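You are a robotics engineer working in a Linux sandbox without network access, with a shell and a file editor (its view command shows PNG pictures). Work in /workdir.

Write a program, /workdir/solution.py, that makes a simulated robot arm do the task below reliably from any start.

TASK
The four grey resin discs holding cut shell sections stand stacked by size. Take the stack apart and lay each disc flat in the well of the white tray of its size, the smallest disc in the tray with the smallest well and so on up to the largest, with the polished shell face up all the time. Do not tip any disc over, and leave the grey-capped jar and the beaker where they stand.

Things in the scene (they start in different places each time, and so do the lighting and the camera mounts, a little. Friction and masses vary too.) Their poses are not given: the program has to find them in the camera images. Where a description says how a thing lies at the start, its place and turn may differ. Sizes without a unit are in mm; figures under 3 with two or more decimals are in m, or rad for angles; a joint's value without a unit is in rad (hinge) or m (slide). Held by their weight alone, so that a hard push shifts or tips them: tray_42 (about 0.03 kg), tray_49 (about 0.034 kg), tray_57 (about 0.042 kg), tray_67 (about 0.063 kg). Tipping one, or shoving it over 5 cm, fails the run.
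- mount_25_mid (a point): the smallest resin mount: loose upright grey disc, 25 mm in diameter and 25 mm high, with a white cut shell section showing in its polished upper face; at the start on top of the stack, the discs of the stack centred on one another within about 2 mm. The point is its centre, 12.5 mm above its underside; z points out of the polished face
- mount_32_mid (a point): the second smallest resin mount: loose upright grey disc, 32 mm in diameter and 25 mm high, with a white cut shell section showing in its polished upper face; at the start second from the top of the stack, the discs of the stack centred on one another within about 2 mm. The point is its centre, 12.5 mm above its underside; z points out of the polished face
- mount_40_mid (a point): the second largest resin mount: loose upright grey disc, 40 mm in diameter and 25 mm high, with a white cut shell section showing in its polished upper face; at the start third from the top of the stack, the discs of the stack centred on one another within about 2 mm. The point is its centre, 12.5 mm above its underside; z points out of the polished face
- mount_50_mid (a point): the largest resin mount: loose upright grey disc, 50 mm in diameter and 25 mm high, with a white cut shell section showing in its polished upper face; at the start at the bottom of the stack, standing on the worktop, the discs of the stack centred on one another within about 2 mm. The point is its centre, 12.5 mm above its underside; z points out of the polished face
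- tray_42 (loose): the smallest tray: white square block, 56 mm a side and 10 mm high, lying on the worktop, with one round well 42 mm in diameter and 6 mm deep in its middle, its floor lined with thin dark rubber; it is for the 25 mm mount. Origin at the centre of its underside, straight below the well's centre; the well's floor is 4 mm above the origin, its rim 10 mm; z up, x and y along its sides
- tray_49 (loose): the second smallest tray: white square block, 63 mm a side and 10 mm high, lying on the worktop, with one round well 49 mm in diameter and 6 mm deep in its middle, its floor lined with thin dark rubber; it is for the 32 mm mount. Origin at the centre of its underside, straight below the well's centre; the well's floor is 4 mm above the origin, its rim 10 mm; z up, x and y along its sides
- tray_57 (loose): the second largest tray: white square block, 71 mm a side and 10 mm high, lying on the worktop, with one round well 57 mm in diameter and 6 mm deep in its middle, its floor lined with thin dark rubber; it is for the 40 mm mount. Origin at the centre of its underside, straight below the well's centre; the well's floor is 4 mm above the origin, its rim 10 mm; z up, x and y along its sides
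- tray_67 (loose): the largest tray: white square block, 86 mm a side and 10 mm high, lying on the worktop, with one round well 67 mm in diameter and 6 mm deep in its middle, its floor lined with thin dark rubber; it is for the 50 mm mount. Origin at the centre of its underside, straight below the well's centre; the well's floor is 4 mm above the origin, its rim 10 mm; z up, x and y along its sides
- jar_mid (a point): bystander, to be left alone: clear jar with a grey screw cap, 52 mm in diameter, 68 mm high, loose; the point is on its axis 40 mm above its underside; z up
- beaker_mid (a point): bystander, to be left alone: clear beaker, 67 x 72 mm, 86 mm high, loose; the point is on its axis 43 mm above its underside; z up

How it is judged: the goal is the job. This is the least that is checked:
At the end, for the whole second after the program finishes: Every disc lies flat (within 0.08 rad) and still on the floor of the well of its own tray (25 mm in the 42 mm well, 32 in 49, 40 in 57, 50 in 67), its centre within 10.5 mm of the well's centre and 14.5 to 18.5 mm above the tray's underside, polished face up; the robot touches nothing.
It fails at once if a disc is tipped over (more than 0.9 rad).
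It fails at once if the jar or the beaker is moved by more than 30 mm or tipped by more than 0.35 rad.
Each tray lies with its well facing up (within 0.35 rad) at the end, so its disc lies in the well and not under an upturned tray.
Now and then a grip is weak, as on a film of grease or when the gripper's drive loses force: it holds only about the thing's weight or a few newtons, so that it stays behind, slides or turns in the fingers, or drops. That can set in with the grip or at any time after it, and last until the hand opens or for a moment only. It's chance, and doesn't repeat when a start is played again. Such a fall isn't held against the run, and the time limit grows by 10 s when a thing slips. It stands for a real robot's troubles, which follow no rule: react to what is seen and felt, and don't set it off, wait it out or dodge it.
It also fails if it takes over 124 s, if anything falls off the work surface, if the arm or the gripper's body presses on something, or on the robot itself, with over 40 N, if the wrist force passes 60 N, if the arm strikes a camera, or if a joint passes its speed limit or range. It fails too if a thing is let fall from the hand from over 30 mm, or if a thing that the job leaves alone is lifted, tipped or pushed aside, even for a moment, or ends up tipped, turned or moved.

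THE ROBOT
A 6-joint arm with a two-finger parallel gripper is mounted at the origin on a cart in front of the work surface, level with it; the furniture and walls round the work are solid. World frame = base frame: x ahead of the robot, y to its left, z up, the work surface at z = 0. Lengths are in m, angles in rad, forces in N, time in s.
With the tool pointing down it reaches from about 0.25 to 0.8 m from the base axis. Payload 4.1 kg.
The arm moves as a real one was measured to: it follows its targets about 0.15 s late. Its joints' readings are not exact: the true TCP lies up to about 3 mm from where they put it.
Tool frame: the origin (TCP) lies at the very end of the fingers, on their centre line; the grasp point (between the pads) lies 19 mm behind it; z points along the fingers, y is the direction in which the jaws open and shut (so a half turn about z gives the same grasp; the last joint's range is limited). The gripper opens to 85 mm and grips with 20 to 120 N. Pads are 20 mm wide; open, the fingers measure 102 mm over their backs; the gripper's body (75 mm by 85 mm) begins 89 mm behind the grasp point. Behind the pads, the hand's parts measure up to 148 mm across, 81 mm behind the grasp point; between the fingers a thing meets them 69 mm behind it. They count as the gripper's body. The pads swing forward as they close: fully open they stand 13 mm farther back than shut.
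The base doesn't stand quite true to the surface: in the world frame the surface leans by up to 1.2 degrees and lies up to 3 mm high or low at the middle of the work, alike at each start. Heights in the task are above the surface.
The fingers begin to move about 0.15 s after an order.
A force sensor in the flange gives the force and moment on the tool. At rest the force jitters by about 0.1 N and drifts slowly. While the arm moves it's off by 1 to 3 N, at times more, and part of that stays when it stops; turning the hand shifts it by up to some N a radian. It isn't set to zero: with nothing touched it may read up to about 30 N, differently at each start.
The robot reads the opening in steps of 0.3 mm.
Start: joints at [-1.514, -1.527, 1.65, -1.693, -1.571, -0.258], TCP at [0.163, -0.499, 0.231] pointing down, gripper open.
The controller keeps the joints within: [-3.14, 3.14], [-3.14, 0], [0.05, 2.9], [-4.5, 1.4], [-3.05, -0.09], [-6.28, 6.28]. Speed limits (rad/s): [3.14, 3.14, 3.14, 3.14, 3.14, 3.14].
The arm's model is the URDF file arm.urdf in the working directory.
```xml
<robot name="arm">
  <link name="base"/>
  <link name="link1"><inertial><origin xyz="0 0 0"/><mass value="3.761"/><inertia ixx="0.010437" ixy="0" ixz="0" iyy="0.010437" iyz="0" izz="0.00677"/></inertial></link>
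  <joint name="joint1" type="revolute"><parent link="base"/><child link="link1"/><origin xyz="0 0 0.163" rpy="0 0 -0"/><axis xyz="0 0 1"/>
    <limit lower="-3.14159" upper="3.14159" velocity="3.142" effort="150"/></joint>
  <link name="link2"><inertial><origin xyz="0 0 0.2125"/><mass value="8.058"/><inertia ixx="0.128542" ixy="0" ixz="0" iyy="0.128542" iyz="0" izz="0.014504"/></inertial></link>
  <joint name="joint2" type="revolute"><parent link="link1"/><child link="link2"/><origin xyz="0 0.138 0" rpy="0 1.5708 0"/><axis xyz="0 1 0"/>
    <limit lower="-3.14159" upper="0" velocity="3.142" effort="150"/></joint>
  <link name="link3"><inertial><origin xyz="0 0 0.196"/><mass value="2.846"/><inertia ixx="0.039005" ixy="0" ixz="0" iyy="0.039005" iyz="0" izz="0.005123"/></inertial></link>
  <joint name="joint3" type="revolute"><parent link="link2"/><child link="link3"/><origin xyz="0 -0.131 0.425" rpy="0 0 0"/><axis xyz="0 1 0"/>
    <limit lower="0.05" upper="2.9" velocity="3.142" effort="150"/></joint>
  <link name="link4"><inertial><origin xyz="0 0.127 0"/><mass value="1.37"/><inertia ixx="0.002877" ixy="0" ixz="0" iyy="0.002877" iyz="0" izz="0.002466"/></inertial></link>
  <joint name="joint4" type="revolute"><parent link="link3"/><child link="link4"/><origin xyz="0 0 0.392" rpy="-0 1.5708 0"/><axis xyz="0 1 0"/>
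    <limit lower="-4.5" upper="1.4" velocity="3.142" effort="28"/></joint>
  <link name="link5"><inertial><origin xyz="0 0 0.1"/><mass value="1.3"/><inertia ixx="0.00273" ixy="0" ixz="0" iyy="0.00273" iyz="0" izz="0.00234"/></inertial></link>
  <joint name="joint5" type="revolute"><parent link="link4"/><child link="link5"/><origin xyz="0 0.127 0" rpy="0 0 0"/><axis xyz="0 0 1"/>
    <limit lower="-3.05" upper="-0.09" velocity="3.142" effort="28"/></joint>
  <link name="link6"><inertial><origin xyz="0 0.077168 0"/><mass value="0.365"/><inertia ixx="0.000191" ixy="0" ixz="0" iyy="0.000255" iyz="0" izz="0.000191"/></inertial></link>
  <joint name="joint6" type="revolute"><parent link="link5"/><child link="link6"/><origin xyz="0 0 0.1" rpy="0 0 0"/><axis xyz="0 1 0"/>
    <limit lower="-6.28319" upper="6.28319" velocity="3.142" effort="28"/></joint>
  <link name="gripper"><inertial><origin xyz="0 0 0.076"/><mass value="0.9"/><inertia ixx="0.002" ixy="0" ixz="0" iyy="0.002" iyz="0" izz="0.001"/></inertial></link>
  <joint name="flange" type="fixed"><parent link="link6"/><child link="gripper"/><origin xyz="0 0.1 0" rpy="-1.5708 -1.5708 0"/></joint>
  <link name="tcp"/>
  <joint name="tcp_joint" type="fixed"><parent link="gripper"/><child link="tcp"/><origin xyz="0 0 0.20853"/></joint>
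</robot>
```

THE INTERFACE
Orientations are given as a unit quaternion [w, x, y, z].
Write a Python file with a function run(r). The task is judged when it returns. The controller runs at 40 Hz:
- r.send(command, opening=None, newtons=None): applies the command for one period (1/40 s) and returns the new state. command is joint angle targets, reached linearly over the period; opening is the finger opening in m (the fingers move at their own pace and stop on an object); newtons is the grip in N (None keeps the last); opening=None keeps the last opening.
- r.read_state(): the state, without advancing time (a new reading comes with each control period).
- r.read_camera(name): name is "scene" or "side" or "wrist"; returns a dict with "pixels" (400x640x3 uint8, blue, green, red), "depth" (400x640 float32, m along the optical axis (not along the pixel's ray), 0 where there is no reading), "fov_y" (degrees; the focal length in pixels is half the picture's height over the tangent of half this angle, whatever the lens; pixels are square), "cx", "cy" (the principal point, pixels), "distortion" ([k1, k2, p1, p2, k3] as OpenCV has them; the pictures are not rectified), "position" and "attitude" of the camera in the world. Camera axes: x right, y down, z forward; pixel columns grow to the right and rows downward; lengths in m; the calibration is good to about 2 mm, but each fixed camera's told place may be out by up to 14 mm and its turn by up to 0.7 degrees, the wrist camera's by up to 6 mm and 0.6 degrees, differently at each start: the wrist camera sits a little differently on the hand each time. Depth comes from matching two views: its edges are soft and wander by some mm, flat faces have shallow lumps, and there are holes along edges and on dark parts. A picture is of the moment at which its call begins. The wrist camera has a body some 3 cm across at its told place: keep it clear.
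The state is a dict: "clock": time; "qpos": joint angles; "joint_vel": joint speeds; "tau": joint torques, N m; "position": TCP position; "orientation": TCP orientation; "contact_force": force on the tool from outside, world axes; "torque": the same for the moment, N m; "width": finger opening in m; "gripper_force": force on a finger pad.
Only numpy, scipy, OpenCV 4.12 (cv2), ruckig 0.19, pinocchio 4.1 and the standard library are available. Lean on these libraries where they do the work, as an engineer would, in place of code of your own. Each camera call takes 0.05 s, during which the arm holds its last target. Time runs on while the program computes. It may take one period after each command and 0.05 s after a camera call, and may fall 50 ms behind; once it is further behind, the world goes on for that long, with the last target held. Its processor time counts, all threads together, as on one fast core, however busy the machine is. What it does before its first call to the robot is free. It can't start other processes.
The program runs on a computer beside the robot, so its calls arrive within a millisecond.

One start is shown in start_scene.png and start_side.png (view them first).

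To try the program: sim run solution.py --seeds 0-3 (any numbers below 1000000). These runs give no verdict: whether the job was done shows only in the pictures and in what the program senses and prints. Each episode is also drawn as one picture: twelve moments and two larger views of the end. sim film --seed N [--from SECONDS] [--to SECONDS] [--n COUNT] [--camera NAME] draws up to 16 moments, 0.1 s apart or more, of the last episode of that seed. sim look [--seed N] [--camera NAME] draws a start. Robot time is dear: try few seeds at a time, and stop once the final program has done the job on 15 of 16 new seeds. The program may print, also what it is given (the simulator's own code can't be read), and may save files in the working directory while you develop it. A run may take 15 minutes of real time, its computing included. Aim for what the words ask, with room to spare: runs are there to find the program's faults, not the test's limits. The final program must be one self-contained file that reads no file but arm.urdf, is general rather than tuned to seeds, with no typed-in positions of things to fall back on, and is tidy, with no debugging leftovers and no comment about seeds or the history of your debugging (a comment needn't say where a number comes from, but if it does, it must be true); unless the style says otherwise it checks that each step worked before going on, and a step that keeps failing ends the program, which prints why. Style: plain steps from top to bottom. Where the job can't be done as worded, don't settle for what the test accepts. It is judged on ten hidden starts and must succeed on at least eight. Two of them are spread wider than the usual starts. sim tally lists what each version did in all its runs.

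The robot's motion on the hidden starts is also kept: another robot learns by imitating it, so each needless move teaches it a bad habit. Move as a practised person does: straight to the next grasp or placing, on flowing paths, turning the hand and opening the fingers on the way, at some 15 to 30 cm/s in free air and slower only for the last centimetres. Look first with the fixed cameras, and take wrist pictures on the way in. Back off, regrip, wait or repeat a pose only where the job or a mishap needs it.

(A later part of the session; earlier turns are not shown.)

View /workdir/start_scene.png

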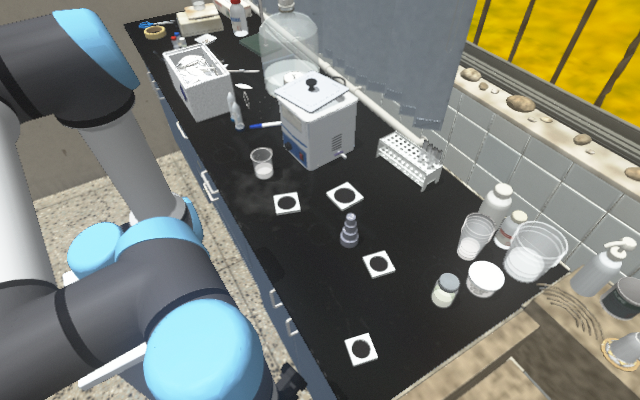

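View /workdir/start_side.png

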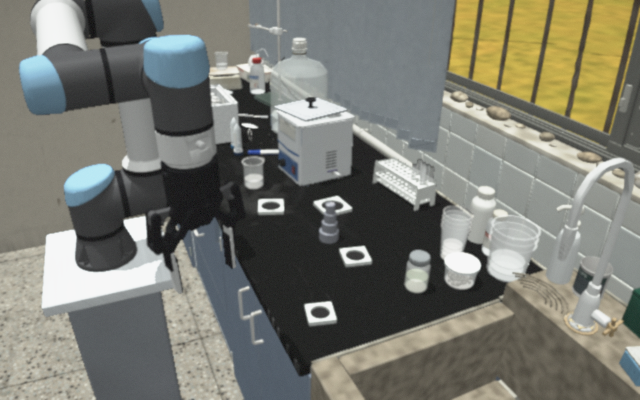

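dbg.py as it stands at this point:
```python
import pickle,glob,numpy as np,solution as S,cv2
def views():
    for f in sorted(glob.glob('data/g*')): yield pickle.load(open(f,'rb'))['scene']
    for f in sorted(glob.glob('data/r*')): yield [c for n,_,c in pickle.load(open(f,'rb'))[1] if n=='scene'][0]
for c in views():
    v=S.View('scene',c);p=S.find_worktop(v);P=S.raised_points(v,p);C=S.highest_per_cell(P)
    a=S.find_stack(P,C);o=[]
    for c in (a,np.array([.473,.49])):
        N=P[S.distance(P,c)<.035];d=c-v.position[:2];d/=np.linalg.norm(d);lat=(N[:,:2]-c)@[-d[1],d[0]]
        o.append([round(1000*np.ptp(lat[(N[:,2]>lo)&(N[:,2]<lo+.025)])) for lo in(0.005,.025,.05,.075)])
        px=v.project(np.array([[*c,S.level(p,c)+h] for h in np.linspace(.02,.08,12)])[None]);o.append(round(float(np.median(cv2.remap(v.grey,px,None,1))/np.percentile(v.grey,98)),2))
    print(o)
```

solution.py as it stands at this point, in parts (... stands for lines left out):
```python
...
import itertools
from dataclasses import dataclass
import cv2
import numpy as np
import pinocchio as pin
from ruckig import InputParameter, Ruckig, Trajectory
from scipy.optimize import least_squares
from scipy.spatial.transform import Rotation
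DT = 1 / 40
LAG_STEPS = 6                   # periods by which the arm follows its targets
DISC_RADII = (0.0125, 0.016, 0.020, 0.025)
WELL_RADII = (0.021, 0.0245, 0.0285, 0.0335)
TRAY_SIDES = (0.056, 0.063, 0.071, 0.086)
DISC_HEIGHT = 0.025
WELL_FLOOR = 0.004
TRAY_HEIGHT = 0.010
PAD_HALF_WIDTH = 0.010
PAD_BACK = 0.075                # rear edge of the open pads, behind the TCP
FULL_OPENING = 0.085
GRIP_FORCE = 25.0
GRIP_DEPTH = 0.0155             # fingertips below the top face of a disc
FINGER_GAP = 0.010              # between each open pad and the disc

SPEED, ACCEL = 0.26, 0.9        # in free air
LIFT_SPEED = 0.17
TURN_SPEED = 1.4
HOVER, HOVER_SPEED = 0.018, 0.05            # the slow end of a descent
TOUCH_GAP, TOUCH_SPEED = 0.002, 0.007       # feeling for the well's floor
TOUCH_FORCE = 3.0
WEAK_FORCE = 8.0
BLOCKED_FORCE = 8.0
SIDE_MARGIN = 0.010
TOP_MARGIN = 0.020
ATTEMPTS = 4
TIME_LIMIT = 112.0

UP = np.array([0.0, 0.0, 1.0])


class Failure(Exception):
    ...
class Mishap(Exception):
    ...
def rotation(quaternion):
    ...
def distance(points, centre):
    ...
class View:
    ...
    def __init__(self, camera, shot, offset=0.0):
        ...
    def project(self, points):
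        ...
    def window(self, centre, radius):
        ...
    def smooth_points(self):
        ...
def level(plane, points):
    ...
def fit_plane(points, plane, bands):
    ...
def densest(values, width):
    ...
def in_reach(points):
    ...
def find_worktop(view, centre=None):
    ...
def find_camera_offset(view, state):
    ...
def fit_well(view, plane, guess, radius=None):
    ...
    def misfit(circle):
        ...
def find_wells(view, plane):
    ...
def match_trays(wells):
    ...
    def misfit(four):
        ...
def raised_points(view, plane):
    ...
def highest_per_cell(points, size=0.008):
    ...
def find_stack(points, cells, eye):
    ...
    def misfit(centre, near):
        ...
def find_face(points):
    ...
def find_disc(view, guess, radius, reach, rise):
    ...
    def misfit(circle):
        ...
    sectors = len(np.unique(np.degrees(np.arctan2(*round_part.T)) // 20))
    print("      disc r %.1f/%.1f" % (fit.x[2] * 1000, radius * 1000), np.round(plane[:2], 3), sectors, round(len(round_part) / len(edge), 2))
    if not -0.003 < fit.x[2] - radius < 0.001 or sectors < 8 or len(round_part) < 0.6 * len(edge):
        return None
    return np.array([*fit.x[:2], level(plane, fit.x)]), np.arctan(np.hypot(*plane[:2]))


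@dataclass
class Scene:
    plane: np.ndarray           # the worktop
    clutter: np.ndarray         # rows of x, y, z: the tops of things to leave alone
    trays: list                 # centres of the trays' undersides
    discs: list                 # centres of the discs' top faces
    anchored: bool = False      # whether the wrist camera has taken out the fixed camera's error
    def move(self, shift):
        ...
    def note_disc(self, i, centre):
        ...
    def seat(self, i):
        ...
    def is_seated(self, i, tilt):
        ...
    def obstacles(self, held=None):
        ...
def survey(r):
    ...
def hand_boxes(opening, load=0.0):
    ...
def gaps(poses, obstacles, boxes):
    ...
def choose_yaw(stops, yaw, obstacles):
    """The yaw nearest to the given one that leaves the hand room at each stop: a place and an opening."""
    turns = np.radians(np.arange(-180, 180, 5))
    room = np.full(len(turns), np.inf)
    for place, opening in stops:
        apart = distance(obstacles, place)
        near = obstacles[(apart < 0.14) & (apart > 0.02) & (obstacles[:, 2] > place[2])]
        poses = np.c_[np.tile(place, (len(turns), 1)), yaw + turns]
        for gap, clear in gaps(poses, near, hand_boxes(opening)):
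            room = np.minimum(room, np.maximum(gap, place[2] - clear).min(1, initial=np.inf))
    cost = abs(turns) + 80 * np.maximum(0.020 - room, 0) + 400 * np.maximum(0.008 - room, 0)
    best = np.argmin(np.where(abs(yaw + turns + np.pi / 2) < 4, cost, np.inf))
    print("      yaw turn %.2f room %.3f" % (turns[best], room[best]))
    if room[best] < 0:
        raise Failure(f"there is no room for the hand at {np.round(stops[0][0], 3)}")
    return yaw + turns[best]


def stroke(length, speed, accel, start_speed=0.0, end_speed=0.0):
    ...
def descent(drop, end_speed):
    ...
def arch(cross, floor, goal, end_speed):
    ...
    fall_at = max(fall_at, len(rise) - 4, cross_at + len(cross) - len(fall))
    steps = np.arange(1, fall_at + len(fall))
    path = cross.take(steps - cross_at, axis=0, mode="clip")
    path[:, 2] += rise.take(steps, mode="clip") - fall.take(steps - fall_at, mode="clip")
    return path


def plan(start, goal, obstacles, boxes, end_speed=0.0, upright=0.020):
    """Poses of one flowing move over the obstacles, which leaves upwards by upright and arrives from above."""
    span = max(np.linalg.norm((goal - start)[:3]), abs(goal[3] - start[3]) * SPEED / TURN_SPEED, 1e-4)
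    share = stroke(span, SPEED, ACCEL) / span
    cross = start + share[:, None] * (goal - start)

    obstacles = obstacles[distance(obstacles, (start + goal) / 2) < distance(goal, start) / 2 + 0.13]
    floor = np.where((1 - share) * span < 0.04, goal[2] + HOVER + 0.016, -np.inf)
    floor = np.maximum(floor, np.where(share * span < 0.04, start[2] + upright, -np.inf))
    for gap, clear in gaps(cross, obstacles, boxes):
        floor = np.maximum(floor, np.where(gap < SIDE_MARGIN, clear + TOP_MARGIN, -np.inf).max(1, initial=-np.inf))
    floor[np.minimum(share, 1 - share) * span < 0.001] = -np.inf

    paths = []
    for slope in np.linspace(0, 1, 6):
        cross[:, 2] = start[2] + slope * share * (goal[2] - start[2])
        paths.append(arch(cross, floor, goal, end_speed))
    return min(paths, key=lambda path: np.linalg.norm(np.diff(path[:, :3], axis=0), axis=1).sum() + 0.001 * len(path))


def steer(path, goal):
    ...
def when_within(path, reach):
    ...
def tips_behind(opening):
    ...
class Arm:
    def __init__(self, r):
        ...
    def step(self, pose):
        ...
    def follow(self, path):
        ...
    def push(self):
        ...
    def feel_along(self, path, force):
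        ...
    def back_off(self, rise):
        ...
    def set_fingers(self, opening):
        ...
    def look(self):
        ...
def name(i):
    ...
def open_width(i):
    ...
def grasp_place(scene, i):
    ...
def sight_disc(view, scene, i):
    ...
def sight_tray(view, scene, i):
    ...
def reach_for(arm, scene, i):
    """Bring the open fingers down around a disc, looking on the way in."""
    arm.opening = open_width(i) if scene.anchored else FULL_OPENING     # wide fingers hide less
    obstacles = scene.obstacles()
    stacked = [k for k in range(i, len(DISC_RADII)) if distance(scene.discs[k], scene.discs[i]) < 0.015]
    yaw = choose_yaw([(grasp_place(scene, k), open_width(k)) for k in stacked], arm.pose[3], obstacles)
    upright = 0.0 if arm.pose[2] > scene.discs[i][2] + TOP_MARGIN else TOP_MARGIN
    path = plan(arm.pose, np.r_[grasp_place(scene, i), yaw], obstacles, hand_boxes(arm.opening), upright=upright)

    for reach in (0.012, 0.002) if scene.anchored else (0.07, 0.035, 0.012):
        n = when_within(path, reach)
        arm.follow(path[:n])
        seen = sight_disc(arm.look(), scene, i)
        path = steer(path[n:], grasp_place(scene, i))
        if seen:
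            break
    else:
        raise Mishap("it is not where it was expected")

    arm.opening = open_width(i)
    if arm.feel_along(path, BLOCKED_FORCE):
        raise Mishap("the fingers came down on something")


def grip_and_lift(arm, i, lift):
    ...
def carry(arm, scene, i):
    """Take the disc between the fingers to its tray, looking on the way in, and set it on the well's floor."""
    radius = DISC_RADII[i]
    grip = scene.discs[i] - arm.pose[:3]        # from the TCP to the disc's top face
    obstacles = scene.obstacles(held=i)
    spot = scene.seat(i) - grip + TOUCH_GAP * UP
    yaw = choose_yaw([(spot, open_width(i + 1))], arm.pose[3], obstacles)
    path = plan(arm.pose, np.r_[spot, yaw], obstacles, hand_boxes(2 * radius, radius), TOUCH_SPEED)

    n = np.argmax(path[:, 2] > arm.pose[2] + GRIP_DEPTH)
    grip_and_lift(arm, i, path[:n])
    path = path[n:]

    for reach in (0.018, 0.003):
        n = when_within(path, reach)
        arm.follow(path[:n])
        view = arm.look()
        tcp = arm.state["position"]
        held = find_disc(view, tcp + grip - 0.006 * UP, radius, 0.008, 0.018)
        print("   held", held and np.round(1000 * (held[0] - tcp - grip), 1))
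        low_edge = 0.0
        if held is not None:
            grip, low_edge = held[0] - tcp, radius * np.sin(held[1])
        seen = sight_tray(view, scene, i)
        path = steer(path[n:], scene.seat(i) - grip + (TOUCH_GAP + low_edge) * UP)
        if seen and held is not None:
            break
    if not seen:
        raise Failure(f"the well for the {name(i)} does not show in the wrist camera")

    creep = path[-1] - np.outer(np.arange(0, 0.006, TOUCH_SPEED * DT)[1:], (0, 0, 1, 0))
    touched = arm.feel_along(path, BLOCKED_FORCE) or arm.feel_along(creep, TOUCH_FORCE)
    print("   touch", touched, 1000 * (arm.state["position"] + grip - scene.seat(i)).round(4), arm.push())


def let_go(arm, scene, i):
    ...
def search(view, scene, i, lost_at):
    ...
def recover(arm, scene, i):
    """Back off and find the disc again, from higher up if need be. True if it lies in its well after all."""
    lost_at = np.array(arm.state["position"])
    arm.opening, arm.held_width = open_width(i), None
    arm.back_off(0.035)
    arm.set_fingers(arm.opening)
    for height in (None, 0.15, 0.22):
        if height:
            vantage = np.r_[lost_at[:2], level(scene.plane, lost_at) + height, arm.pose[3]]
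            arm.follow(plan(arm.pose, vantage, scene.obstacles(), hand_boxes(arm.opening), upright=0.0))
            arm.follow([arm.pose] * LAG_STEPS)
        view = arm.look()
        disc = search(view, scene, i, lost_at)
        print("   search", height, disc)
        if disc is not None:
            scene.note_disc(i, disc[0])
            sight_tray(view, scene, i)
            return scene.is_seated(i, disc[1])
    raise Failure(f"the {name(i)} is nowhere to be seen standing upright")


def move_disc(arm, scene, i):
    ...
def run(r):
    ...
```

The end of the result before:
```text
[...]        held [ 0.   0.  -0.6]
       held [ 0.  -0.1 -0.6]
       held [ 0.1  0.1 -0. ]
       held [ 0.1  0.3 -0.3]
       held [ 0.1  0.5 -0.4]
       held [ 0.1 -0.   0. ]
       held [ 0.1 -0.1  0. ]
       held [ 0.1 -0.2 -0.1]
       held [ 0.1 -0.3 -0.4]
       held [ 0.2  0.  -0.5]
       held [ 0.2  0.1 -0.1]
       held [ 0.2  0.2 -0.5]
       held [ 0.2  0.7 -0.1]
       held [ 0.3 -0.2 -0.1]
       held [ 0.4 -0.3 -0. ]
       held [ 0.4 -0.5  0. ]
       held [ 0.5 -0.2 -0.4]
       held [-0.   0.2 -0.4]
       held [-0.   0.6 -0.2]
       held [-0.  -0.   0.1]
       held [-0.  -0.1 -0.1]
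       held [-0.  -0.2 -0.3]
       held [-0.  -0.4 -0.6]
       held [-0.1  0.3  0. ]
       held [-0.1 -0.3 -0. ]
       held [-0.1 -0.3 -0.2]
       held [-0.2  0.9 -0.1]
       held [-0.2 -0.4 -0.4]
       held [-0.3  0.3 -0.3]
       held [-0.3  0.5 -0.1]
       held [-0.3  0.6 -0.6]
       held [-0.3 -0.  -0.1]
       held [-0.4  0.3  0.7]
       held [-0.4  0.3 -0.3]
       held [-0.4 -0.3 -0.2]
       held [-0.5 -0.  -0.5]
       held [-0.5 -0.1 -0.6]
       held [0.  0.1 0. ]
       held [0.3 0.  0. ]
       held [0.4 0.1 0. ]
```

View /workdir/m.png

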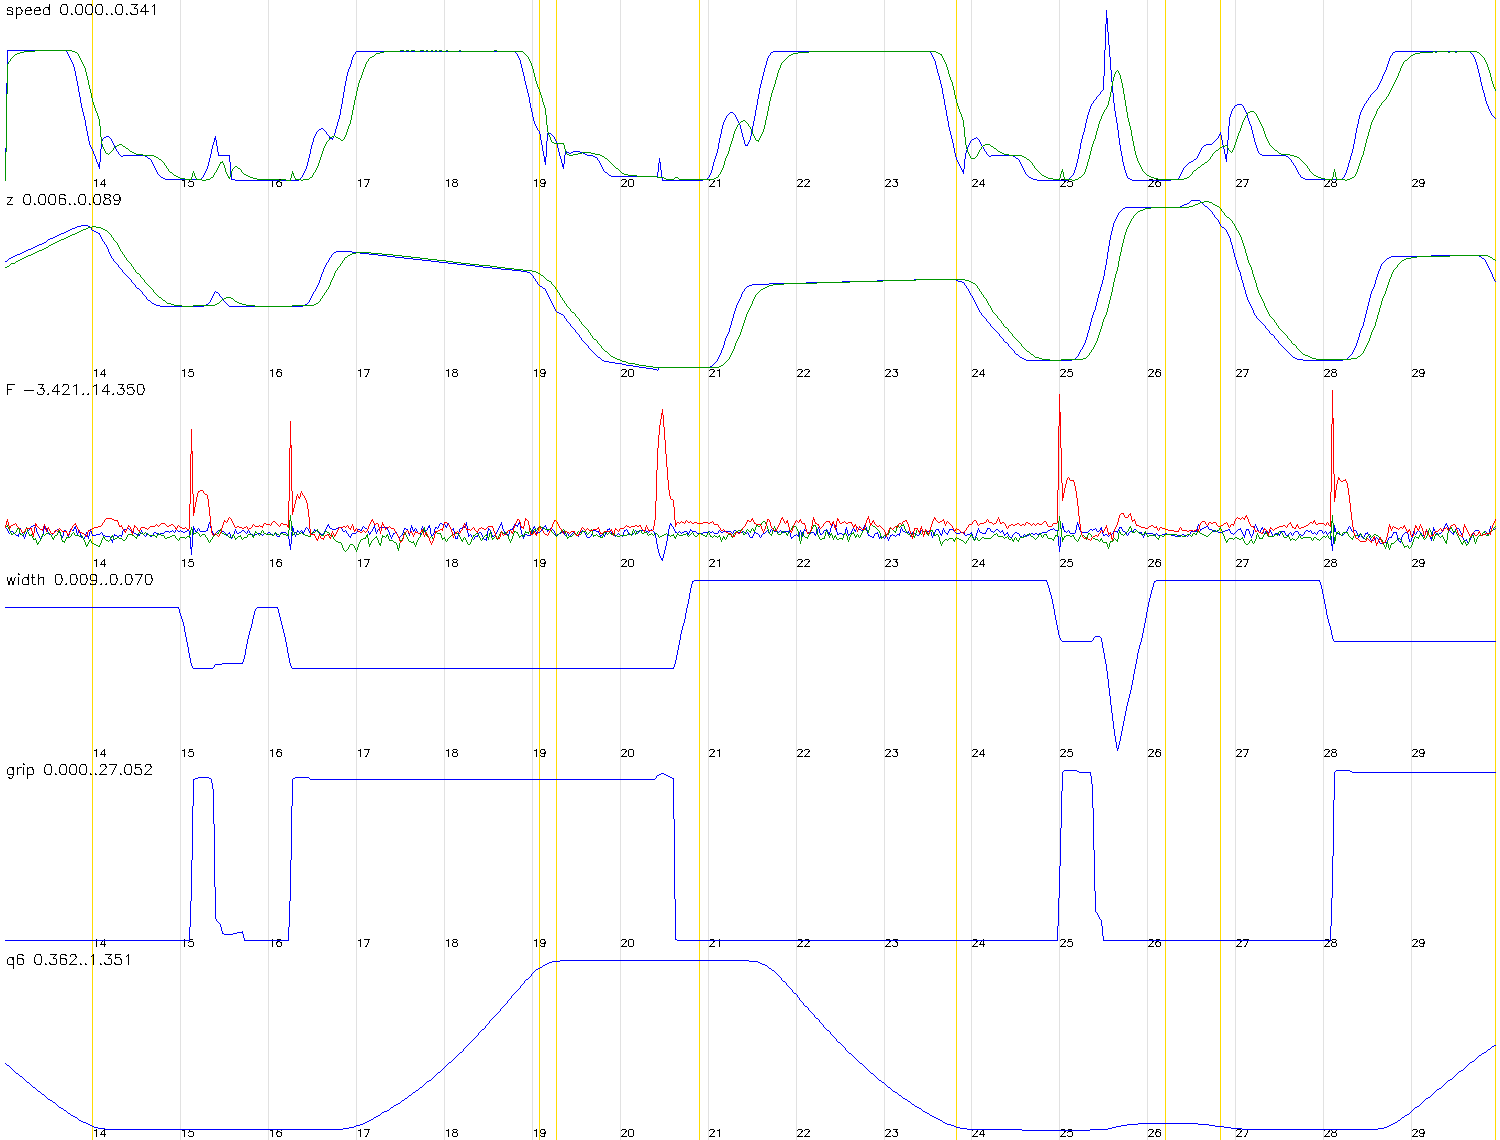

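```bash
cd /workdir; python3 - <<'E'
import pickle,numpy as np
log,shots=pickle.load(open('data/r05544.pkl','rb'))
for q,o,s in log[-115:-35]: print('%.2f'%s['clock'],(s['position']*1000).round(2),s['contact_force'].round(1),round(s['width'],4),round(s['gripper_force'],1),o)
E
```

```text
24.05 [ 422.34 -185.93   46.05] [-0.7  1.1 12.1] 0.0486 16.1 0.0
24.12 [ 414.96 -179.32   45.98] [-1.1  1.3 12.9] 0.0486 16.1 0.0
24.15 [ 413.33 -177.87   45.91] [-1.1  1.1 12.7] 0.0486 16.7 0.0
24.18 [ 412.04 -176.72   45.8 ] [-1.1  1.  13. ] 0.0486 17.0 0.0
24.20 [ 410.98 -175.78   45.57] [-1.1  1.2 12.8] 0.0486 17.1 0.0
24.23 [ 410.13 -175.02   45.16] [-0.7  1.2 12.7] 0.0486 17.1 0.0
24.25 [ 409.44 -174.4    44.53] [-0.6  1.5 12.6] 0.0486 17.2 0.0
24.32 [ 408.12 -173.18   41.5 ] [-1.   1.3 12.6] 0.0486 17.2 0.0
24.35 [ 407.84 -172.91   40.5 ] [-0.7  1.2 12.1] 0.0486 17.2 0.0
24.38 [ 407.67 -172.74   39.54] [-0.7  1.3 12.4] 0.0486 17.2 0.0
24.40 [ 407.59 -172.62   38.52] [-0.4  1.3 12.8] 0.0486 17.2 0.0
24.43 [ 407.56 -172.52   37.36] [-0.4  1.3 12.4] 0.0486 17.2 0.0
24.45 [ 407.58 -172.43   36.23] [-0.2  0.8 12.9] 0.0486 17.2 0.0
24.48 [ 407.64 -172.34   35.07] [ 0.1  1.  13.1] 0.0486 17.2 0.0
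24.50 [ 407.78 -172.29   33.96] [-0.4  1.3 12.7] 0.0486 17.2 0.0
24.52 [ 407.94 -172.23   32.86] [-0.1  1.1 13. ] 0.0486 17.2 0.0
24.55 [ 408.1  -172.15   31.77] [-0.1  0.7 12.6] 0.0486 17.2 0.0
24.57 [ 408.3  -172.09   30.7 ] [-0.2  1.2 12.6] 0.0486 17.2 0.0
24.60 [ 408.5  -172.04   29.65] [-0.2  1.1 12.7] 0.0486 17.2 0.0
24.62 [ 408.71 -172.01   28.61] [ 0.   1.4 12.7] 0.0486 17.2 0.0
24.65 [ 408.89 -171.98   27.54] [-0.   0.7 12.6] 0.0486 17.2 0.0
24.68 [ 409.05 -171.96   26.46] [ 0.   0.7 12.5] 0.0486 17.2 0.0
24.70 [ 409.17 -171.94   25.35] [-0.3  0.9 12.2] 0.0486 17.2 0.0
24.73 [ 409.26 -171.92   24.21] [-0.5  1.1 12.2] 0.0486 17.2 0.0
24.75 [ 409.33 -171.91   23.05] [-0.4  0.9 12.4] 0.0486 17.2 0.0
24.77 [ 409.37 -171.89   21.9 ] [-0.7  0.6 12.7] 0.0486 17.2 0.0
24.80 [ 409.41 -171.88   20.76] [-0.4  0.9 12.8] 0.0486 17.2 0.0
24.82 [ 409.42 -171.87   19.66] [-0.1  0.5 12.7] 0.0486 17.2 0.0
24.85 [ 409.42 -171.85   18.63] [-0.4  1.1 12.6] 0.0486 17.2 0.0
24.88 [ 409.42 -171.84   17.71] [ 0.1  0.8 12.8] 0.0486 17.2 0.0
24.90 [ 409.42 -171.83   16.9 ] [ 0.   0.8 12.6] 0.0486 17.2 0.0
24.93 [ 409.43 -171.83   16.26] [-0.   0.9 12.5] 0.0486 17.2 0.0
24.95 [ 409.42 -171.83   15.66] [-0.3  1.1 12.6] 0.0486 17.2 0.0
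24.98 [ 409.43 -171.82   15.17] [-0.1  1.5 12.5] 0.0486 17.2 0.0
25.00 [ 409.43 -171.82   14.76] [ 0.2  1.4 12.8] 0.0486 17.2 0.0
25.02 [ 409.44 -171.82   14.42] [ 0.4  1.5 12.6] 0.0486 17.2 0.0
25.05 [ 409.44 -171.83   14.12] [ 0.1  1.3 12.8] 0.0486 17.2 0.0
25.07 [ 409.46 -171.83   13.86] [-0.1  1.4 12.5] 0.0486 17.2 0.0
25.10 [ 409.46 -171.83   13.62] [ 0.2  1.2 12.6] 0.0486 17.2 0.0
25.12 [ 409.46 -171.84   13.4 ] [ 0.   1.2 12.3] 0.0486 17.2 0.0
25.15 [ 409.47 -171.84   13.19] [-0.   1.2 12.6] 0.0486 17.2 0.0
25.18 [ 409.47 -171.85   13.  ] [-0.2  1.5 12.6] 0.0486 17.2 0.0
25.20 [ 409.48 -171.85   12.81] [-0.3  1.  12.8] 0.0486 17.2 0.0
25.23 [ 409.48 -171.85   12.62] [-0.2  1.  12.9] 0.0486 17.2 0.0
25.25 [ 409.48 -171.85   12.44] [ 0.3  1.2 12.8] 0.0486 17.2 0.0
25.27 [ 409.48 -171.85   12.26] [ 0.4  1.1 12.9] 0.0486 17.2 0.0
25.30 [ 409.48 -171.85   12.08] [ 0.1  1.4 12.6] 0.0486 17.2 0.0
25.32 [ 409.48 -171.85   11.9 ] [ 0.3  1.1 12.7] 0.0486 17.2 0.0
25.35 [ 409.48 -171.85   11.72] [-0.2  1.2 12.8] 0.0486 17.2 0.0
25.38 [ 409.48 -171.85   11.55] [ 0.1  1.1 12.7] 0.0486 17.2 0.0
25.40 [ 409.48 -171.85   11.37] [-0.8  1.3 15.2] 0.0486 17.3 0.0
25.43 [ 409.52 -171.89   11.25] [-0.9  0.9 15.3] 0.0486 17.4 0.0
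25.45 [ 409.53 -171.93   11.1 ] [-1.   0.9 15.2] 0.0486 17.5 0.0
25.48 [ 409.55 -171.95   10.95] [-0.8  1.1 15.1] 0.0486 17.6 0.0
25.50 [ 409.55 -171.96   10.78] [-0.5  1.4 15.3] 0.0486 17.6 0.0
25.52 [ 409.56 -171.98   10.62] [-0.8  1.2 15.3] 0.0486 17.7 0.0
25.55 [ 409.56 -171.98   10.45] [-0.9  0.5 15.3] 0.0486 17.8 0.0
25.57 [ 409.57 -171.99   10.28] [-0.8  0.5 15.3] 0.0486 17.9 0.0
25.60 [ 409.56 -171.99   10.11] [-0.7  0.9 15.3] 0.0486 18.0 0.0
25.62 [ 409.56 -171.99    9.93] [-0.8  1.  15.3] 0.0486 18.0 0.0
25.65 [ 409.56 -172.      9.76] [-0.6  0.7 15.5] 0.0486 18.1 0.0
25.68 [ 409.57 -172.      9.59] [-0.9  0.4 15.5] 0.0486 18.2 0.0
25.70 [ 409.57 -172.      9.41] [-0.7  0.9 15.6] 0.0486 18.3 0.0
25.73 [ 409.56 -171.99    9.23] [-1.   0.6 15.3] 0.0486 18.4 0.0
25.75 [ 409.57 -172.      9.07] [-1.1  0.7 15.5] 0.0486 18.4 0.0
25.77 [ 409.57 -172.      8.89] [-0.8  1.  15.3] 0.0486 18.5 0.07
25.80 [ 409.57 -172.      8.72] [-0.6  0.9 15.2] 0.0486 18.6 0.07
25.82 [ 409.56 -172.      8.56] [-0.6  0.5 15.3] 0.0486 18.7 0.07
25.85 [ 409.56 -171.99    8.43] [-0.7  0.9 15.2] 0.0486 18.7 0.07
25.88 [ 409.56 -171.99    8.33] [-0.5  0.6 15.3] 0.0486 18.8 0.07
25.90 [ 409.56 -171.99    8.25] [-1.   0.9 15.3] 0.0486 18.8 0.07
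25.93 [ 409.55 -171.94    8.15] [-0.5  1.4 13. ] 0.0511 0.1 0.07
25.95 [ 409.54 -171.9     8.08] [-0.3  1.  13.5] 0.0545 0.0 0.07
25.98 [ 409.53 -171.89    8.04] [-0.3  0.8 13.5] 0.0583 0.0 0.07
26.00 [ 409.52 -171.88    8.  ] [-0.4  1.1 13.5] 0.0621 0.0 0.07
26.02 [ 409.52 -171.88    7.98] [ 0.   1.1 13.4] 0.0659 0.0 0.07
26.05 [ 409.53 -171.88    7.97] [-0.4  1.1 13.5] 0.069 0.0 0.07
26.07 [ 409.52 -171.89    7.96] [ 0.   0.6 13.3] 0.0697 0.0 0.07
26.10 [ 409.52 -171.89    7.96] [-0.3  1.1 13.5] 0.07 0.0 0.07
26.12 [ 409.52 -171.88    7.95] [-0.6  1.  13.3] 0.07 0.0 0.07
```

```bash
cd /workdir; python3 - <<'E'
s=open('solution.py').read()
def rep(a,b):
    global s
    assert s.count(a)==1,(a,s.count(a)); s=s.replace(a,b)
rep("TOUCH_FORCE = 3.0","TOUCH_FORCE = 2.0")
rep("np.arange(0, 0.006, TOUCH","np.arange(0, 0.005, TOUCH")
rep("arm.back_off(0.035)","arm.back_off(0.025)")
rep("if room[best] < 0:","if room[best] < -0.003:")
rep('''end_speed=0.0, upright=0.020):
    """Poses of one flowing move over the obstacles, which leaves upwards by upright and arrives from above."""''','''leave=TOP_MARGIN, arrive=APPROACH, end_speed=0.0):
    """Poses of one flowing move over the obstacles; it goes straight up by leave and straight down by arrive."""''')
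rep("goal[2] + HOVER + 0.016","goal[2] + arrive")
rep("start[2] + upright","start[2] + leave")
rep("TOP_MARGIN = 0.020","TOP_MARGIN = 0.020\nAPPROACH = 0.034                # height over its goal at which a crossing ends")
rep("    upright = 0.0 if","    leave = 0.0 if")
rep("upright=upright)","leave)")
rep("upright=0.0)","leave=0.0, arrive=0.0)")
rep("radius), TOUCH_SPEED)","radius), end_speed=TOUCH_SPEED)")
open('solution.py','w').write(s)
E
cat > inj.py <<'E'

_carry = carry
_job = {}
def carry(arm, scene, i):
    _job.update(i=i, scene=scene, start=arm.pose.copy())
    try: _carry(arm, scene, i)
    finally: _job.pop('i')
_send = _Rec.send
_done = set(); _left=[0]
def send(s,q,o=None,n=None):
    if 'i' in _job and s.log:
        i=_job['i']; p=s.log[-1][2]['position']; d=distance(p,_job['scene'].trays[i]); d0=distance(_job['start'],_job['scene'].trays[i])
        if i not in _done and i in WHERE and d < (WHERE[i] if WHERE[i]>0 else -WHERE[i]*d0):
            _done.add(i); _left[0]=2; print('INJECT',i,p.round(3))
        if _left[0]: _left[0]-=1; o=2*DISC_RADII[i]+.006
    return _send(s,q,o,n)
_Rec.send=send
E
(cat solution.py rec.py inj.py; echo "WHERE={0:.035,1:.006,2:.07,3:-.6}") > dev_drop.py; sim run dev_drop.py --seeds 13 | grep -v -e wells
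```

```text
seed 13: ran (28.81 s, 0.41 s of it while the program computed)
  peaks (forces smoothed over 0.04 s; joint_speed as a share of its limit): {'wrist_N': 7.71, 'joint_speed': 0.2}
  printed:
    rec 76063
    towers [[1.691, 0.578, -0.186]]
          yaw turn 0.00 room 0.032
          disc r 11.2/12.5 [-0.01  -0.011] 8 1.0
       pick 0 [ 0.8 -1.  -0.3]
          yaw turn 0.00 room 0.044
    INJECT 0 [ 0.682 -0.006  0.066]
          disc r 11.3/12.5 [ 0.016 -0.021] 11 0.97
       held [-0.4  1.   0.1]
       well [-0.9 -0.1 -0.1]
    25 mm disc: it slipped out of the fingers at 5.8 s
          disc r 10.6/12.5 [ 0.002 -0.052] 18 0.72
       search None (array([0.62640231, 0.01229195, 0.02434211]), np.float64(0.05196314773299963))
       well [ 0.4 -0.2  0.3]
          yaw turn 0.00 room 0.065
          disc r 11.1/12.5 [ 0.019 -0.018] 18 0.97
       pick 0 [-0.4 -1.  -0.6]
          yaw turn 0.00 room 0.045
          disc r 11.1/12.5 [-0.007 -0.028] 10 0.97
       held [-0.2  0.4 -0.4]
       well [-0.4  0.4 -0.3]
       touch True [ 0.1 -0.  -0.1] 5.543140702985571
          disc r 11.2/12.5 [-0.017 -0.036] 18 0.98
       well [0.4 0.4 0.1]
       laid [-0.6 -0.4 -0.3]
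    25 mm disc: lies in its well, 0.7 mm off centre
          yaw turn 0.00 room 0.032
          disc r 14.5/16.0 [ 0.008 -0.019] 18 0.88
       pick 1 [0.7 1.4 0.6]
          yaw turn 0.00 room 0.050
    32 mm disc: the grip is weak at 13.9 s
          disc r 14.8/16.0 [ 0.002 -0.024] 13 0.95
       held [-0.1  0.4 -0.5]
       well [1.5 0.4 1. ]
    INJECT 1 [ 0.523 -0.357  0.059]
    32 mm disc: it slipped out of the fingers at 16.5 s
          disc r 14.5/16.0 [-0.009 -0.026] 18 0.89
       search None (array([ 0.5230197 , -0.37187857,  0.03389661]), np.float64(0.0272478457203383))
       well [ 0.  -0.6 -0. ]
    32 mm disc: lies in its well, 8.4 mm off centre
          yaw turn 0.00 room 0.032
          disc r 18.7/20.0 [ 0.005 -0.016] 18 0.94
       pick 2 [ 0.3 -0.   0.4]
          yaw turn 0.00 room inf
    INJECT 2 [ 0.496 -0.033  0.049]
          disc r 18.6/20.0 [-0.014 -0.027] 18 0.98
       held [-0.2  0.9 -3.5]
       well None
    40 mm disc: it slipped out of the fingers at 21.4 s
          disc r 18.5/20.0 [-0.005 -0.012] 18 0.92
       search None (array([0.45940779, 0.02680701, 0.02726052]), np.float64(0.01279362928836507))
       well [-1.1 -0.4  2. ]
    40 mm disc: lies in its well, 6.3 mm off centre
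          yaw turn 0.00 room 0.032
          disc r 23.3/25.0 [-0.003 -0.021] 18 0.8
       pick 3 [-0.7 -1.   0.7]
          yaw turn 0.00 room inf
    INJECT 3 [ 0.581 -0.14   0.045]
          disc r 23.6/25.0 [-0.007 -0.017] 18 0.99
       held [ 0.2  0.2 -3.7]
       well None
    50 mm disc: it slipped out of the fingers at 25.7 s
          disc r 23.5/25.0 [ 0.    -0.028] 18 0.9
       search None (array([ 0.58434973, -0.07569303,  0.02927511]), np.float64(0.028057803248242152))
       well [-0.2  0.2  1. ]
    50 mm disc: lies in its well, 1.1 mm off centre
seed 13 drawn, picture: /workdir/pics/film_21_13.png
1 run
```

View /workdir/pics/film_21_13.png

```bash
cd /workdir; python3 plot.py 76063 4 29
```

View /workdir/m2.png

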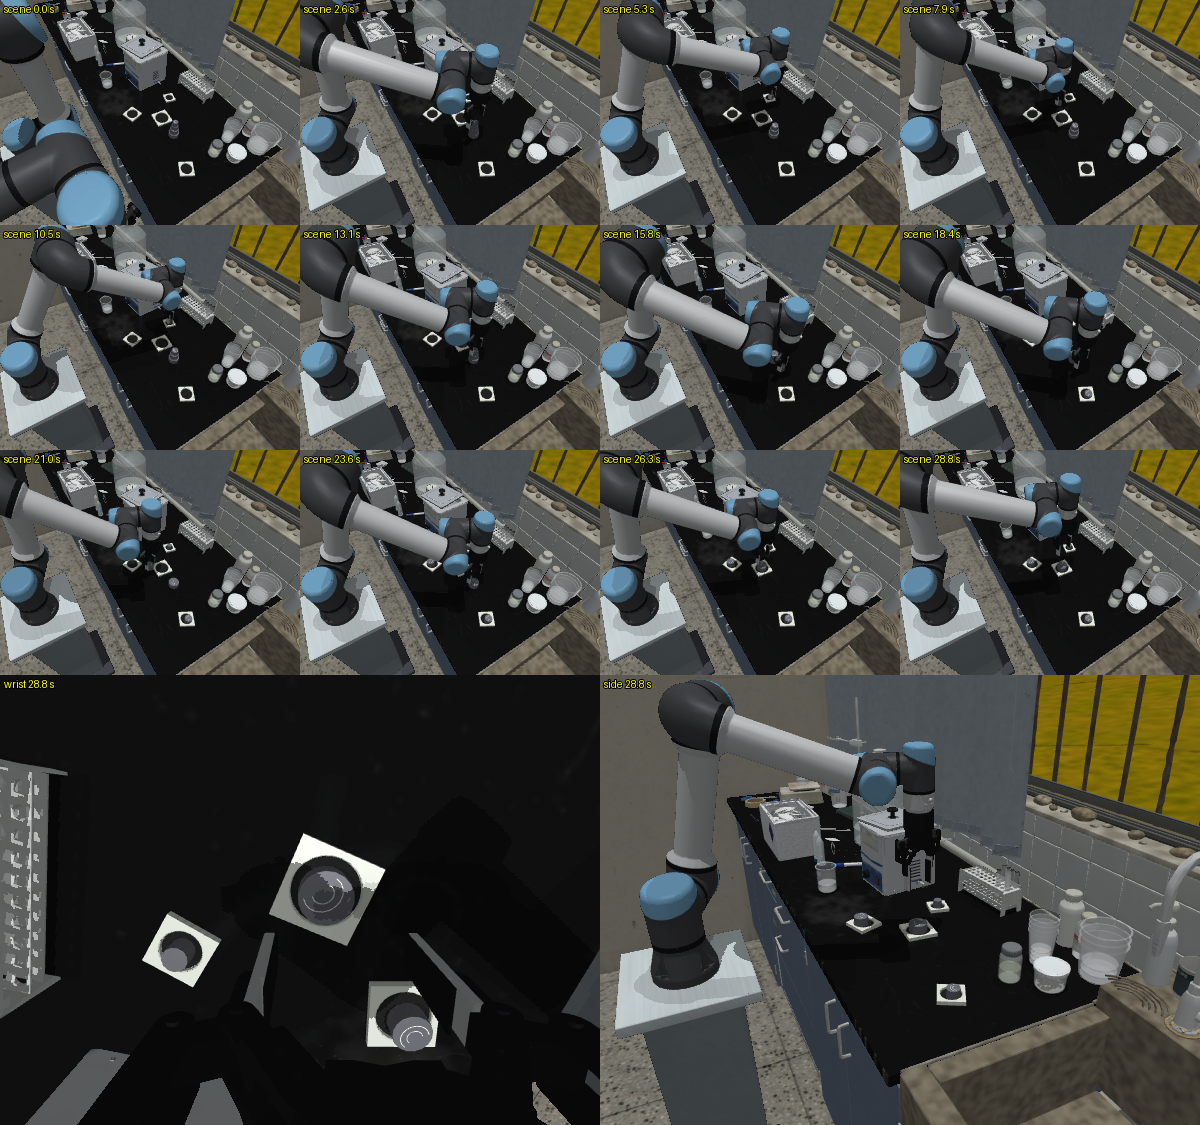

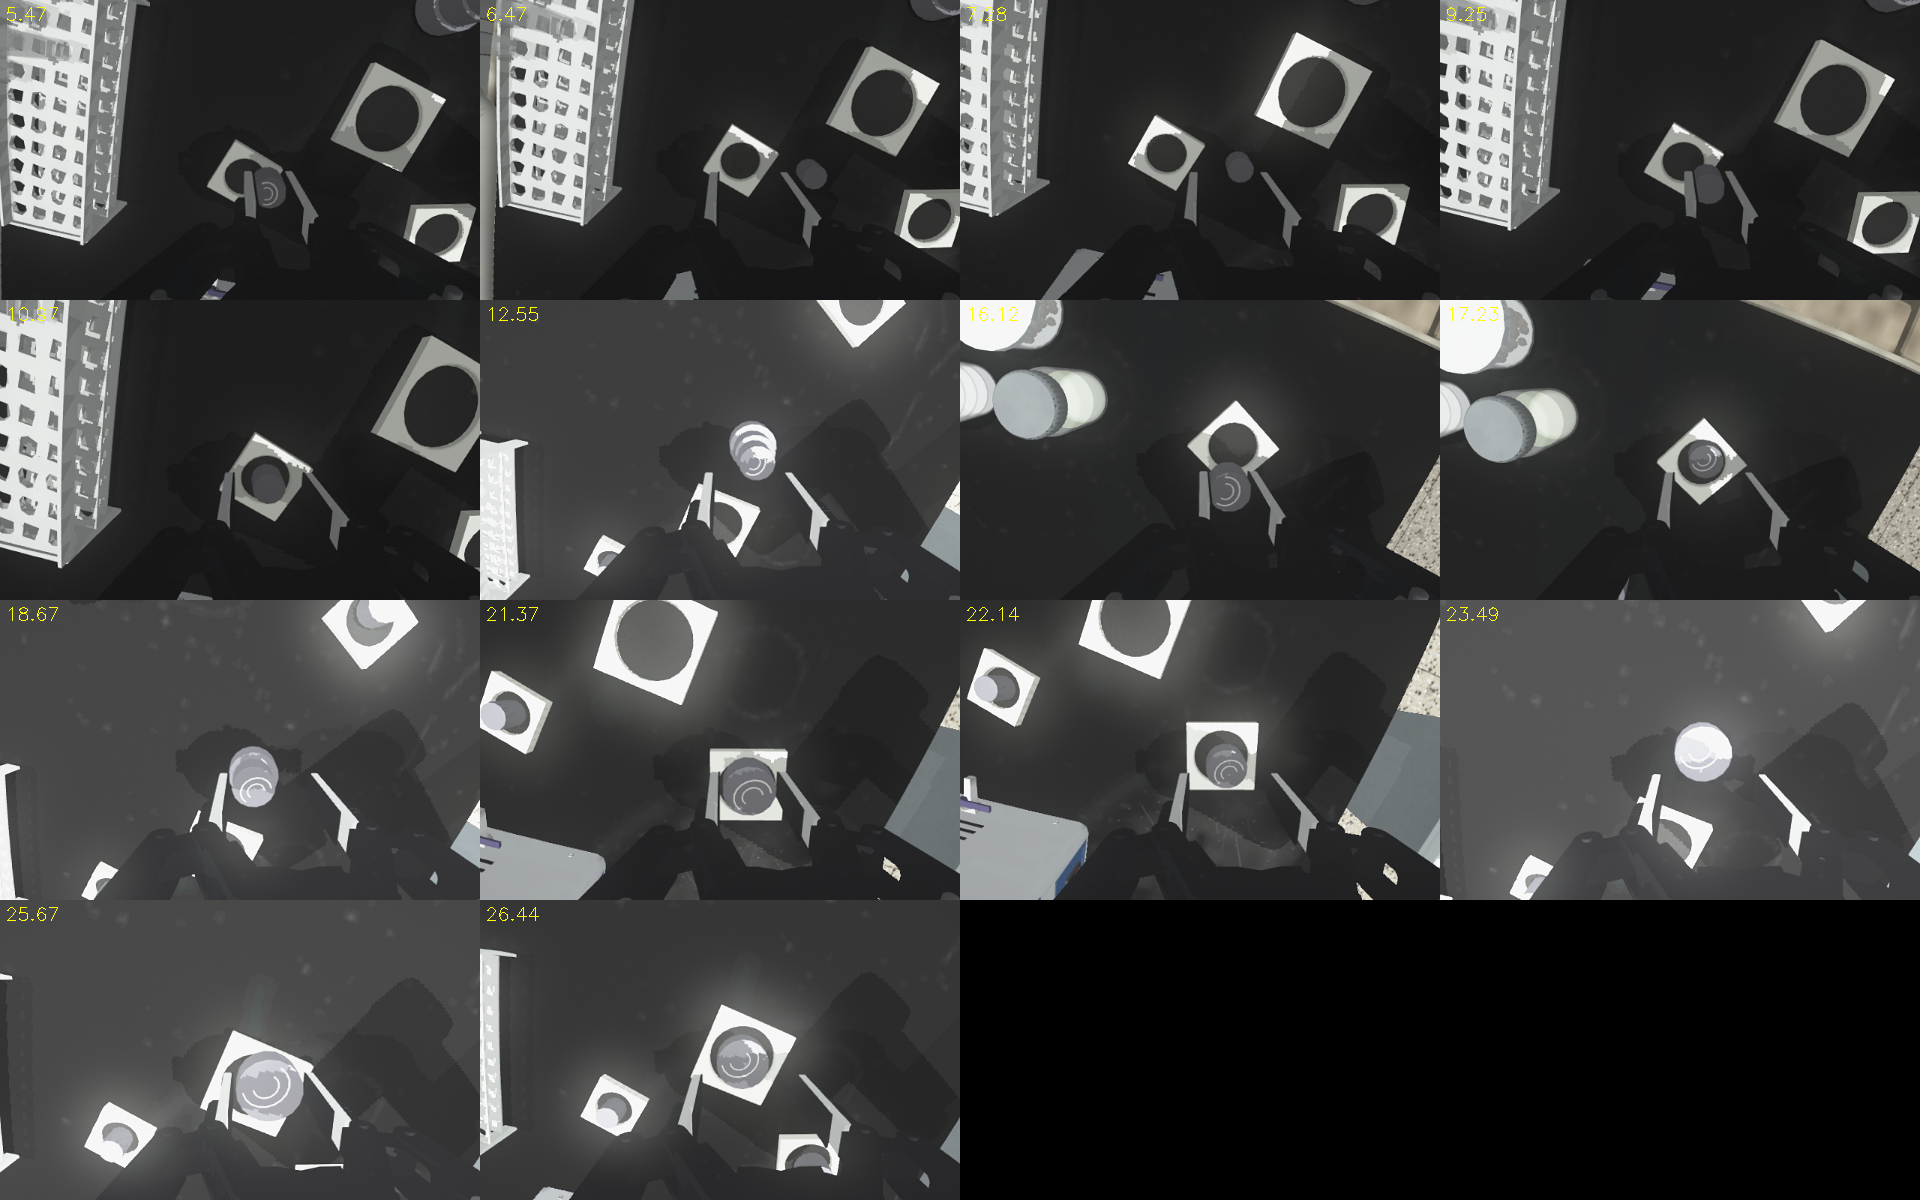

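```bash
cd /workdir; python3 - <<'E'
s=open('solution.py').read()
def rep(a,b):
    global s
    assert s.count(a)==1,(a,s.count(a)); s=s.replace(a,b)
rep("@dataclass",'''def is_blank(view, centre, radius):
    """Whether a disc's upper face, in full view and free of glare, lacks the white lines of the shell."""
    window = view.window(centre, radius + 0.005)
    points, grey = view.points[window], view.grey[window]
    face = (distance(points, centre) < 0.8 * radius) & (abs(points[..., 2] - centre[2]) < 0.004)
    pixel = np.linalg.norm(centre - view.position) / view.matrix[0, 0]
    if face.sum() * pixel ** 2 < 0.8 * np.pi * (0.8 * radius) ** 2:
        return False
    lines = cv2.morphologyEx(grey, cv2.MORPH_TOPHAT, np.ones((5, 5)))
    print("SHELL", np.percentile(lines[face], 97), np.median(grey[face]))
    return np.median(grey[face]) < 200 and np.percentile(lines[face], 97) < 8


@dataclass''')
open('solution.py','w').write(s)
E
cat > dbg.py <<'E'
import pickle,glob,numpy as np,solution as S,io,contextlib
res=[];n=0
for f in sorted(glob.glob('data/r*')):
    log,shots=pickle.load(open(f,'rb'));off=S.find_camera_offset(S.View('wrist',shots[0][2]),shots[0][1])
    for nm,st,c in shots[2:]:
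        if nm!='wrist':continue
        v=S.View(nm,c,S.rotation(st['orientation'])@off)
        for R in S.DISC_RADII:
          for dz in(.012,-.025,-.055):
            b=io.StringIO()
            with contextlib.redirect_stdout(b):
                d=S.find_disc(v,st['position']+dz*S.UP,R,.04 if dz<0 else .01,.016)
                if d: S.is_blank(v,d[0],R);n+=1
            l=[x for x in b.getvalue().split('\n') if x.startswith('SHELL')]
            if l: res.append((float(l[0].split()[1]),float(l[0].split()[2]),f[6:11],round(st['clock'],2),R))
res.sort();print(n,len(res));[print(r) for r in res[:30]]
E
python3 dbg.py
```

```text
171 157
(0.0, 247.0, '04403', 17.63, 0.02)
(1.0, 71.0, '76063', 9.25, 0.0125)
(1.0, 72.0, '76063', 10.97, 0.0125)
(2.0, 71.0, '76063', 7.28, 0.0125)
(6.0, 244.0, '04403', 19.28, 0.02)
(6.0, 245.0, '01995', 8.16, 0.016)
(7.0, 243.0, '04403', 14.91, 0.02)
(8.0, 243.0, '04403', 11.06, 0.016)
(10.0, 241.0, '04403', 11.26, 0.016)
(13.0, 242.0, '04403', 6.63, 0.0125)
(13.0, 243.0, '04403', 20.93, 0.025)
(15.0, 235.0, '31629', 22.01, 0.02)
(15.0, 239.0, '04403', 12.78, 0.016)
(16.0, 236.0, '04403', 8.01, 0.016)
(19.0, 234.0, '05544', 2.48, 0.0125)
(24.0, 227.0, '26096', 21.7, 0.025)
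(24.0, 230.0, '04403', 24.18, 0.025)
(26.41999999999996, 232.0, '31629', 3.28, 0.0125)
(29.0, 225.0, '15175', 15.82, 0.02)
(31.0, 223.0, '04403', 24.38, 0.025)
(33.0, 221.0, '01995', 5.46, 0.0125)
(33.51999999999998, 221.0, '01995', 5.26, 0.0125)
(34.0, 220.0, '01995', 6.93, 0.0125)
(34.0, 224.5, '15175', 8.49, 0.016)
(38.0, 214.0, '15175', 20.29, 0.02)
(38.0, 216.0, '92903', 19.18, 0.025)
(41.0, 213.0, '31629', 9.08, 0.0125)
(45.17000000000007, 217.0, '31629', 23.16, 0.025)
(46.0, 234.0, '31629', 18.01, 0.02)
(46.0, 235.0, '76063', 23.49, 0.025)
```

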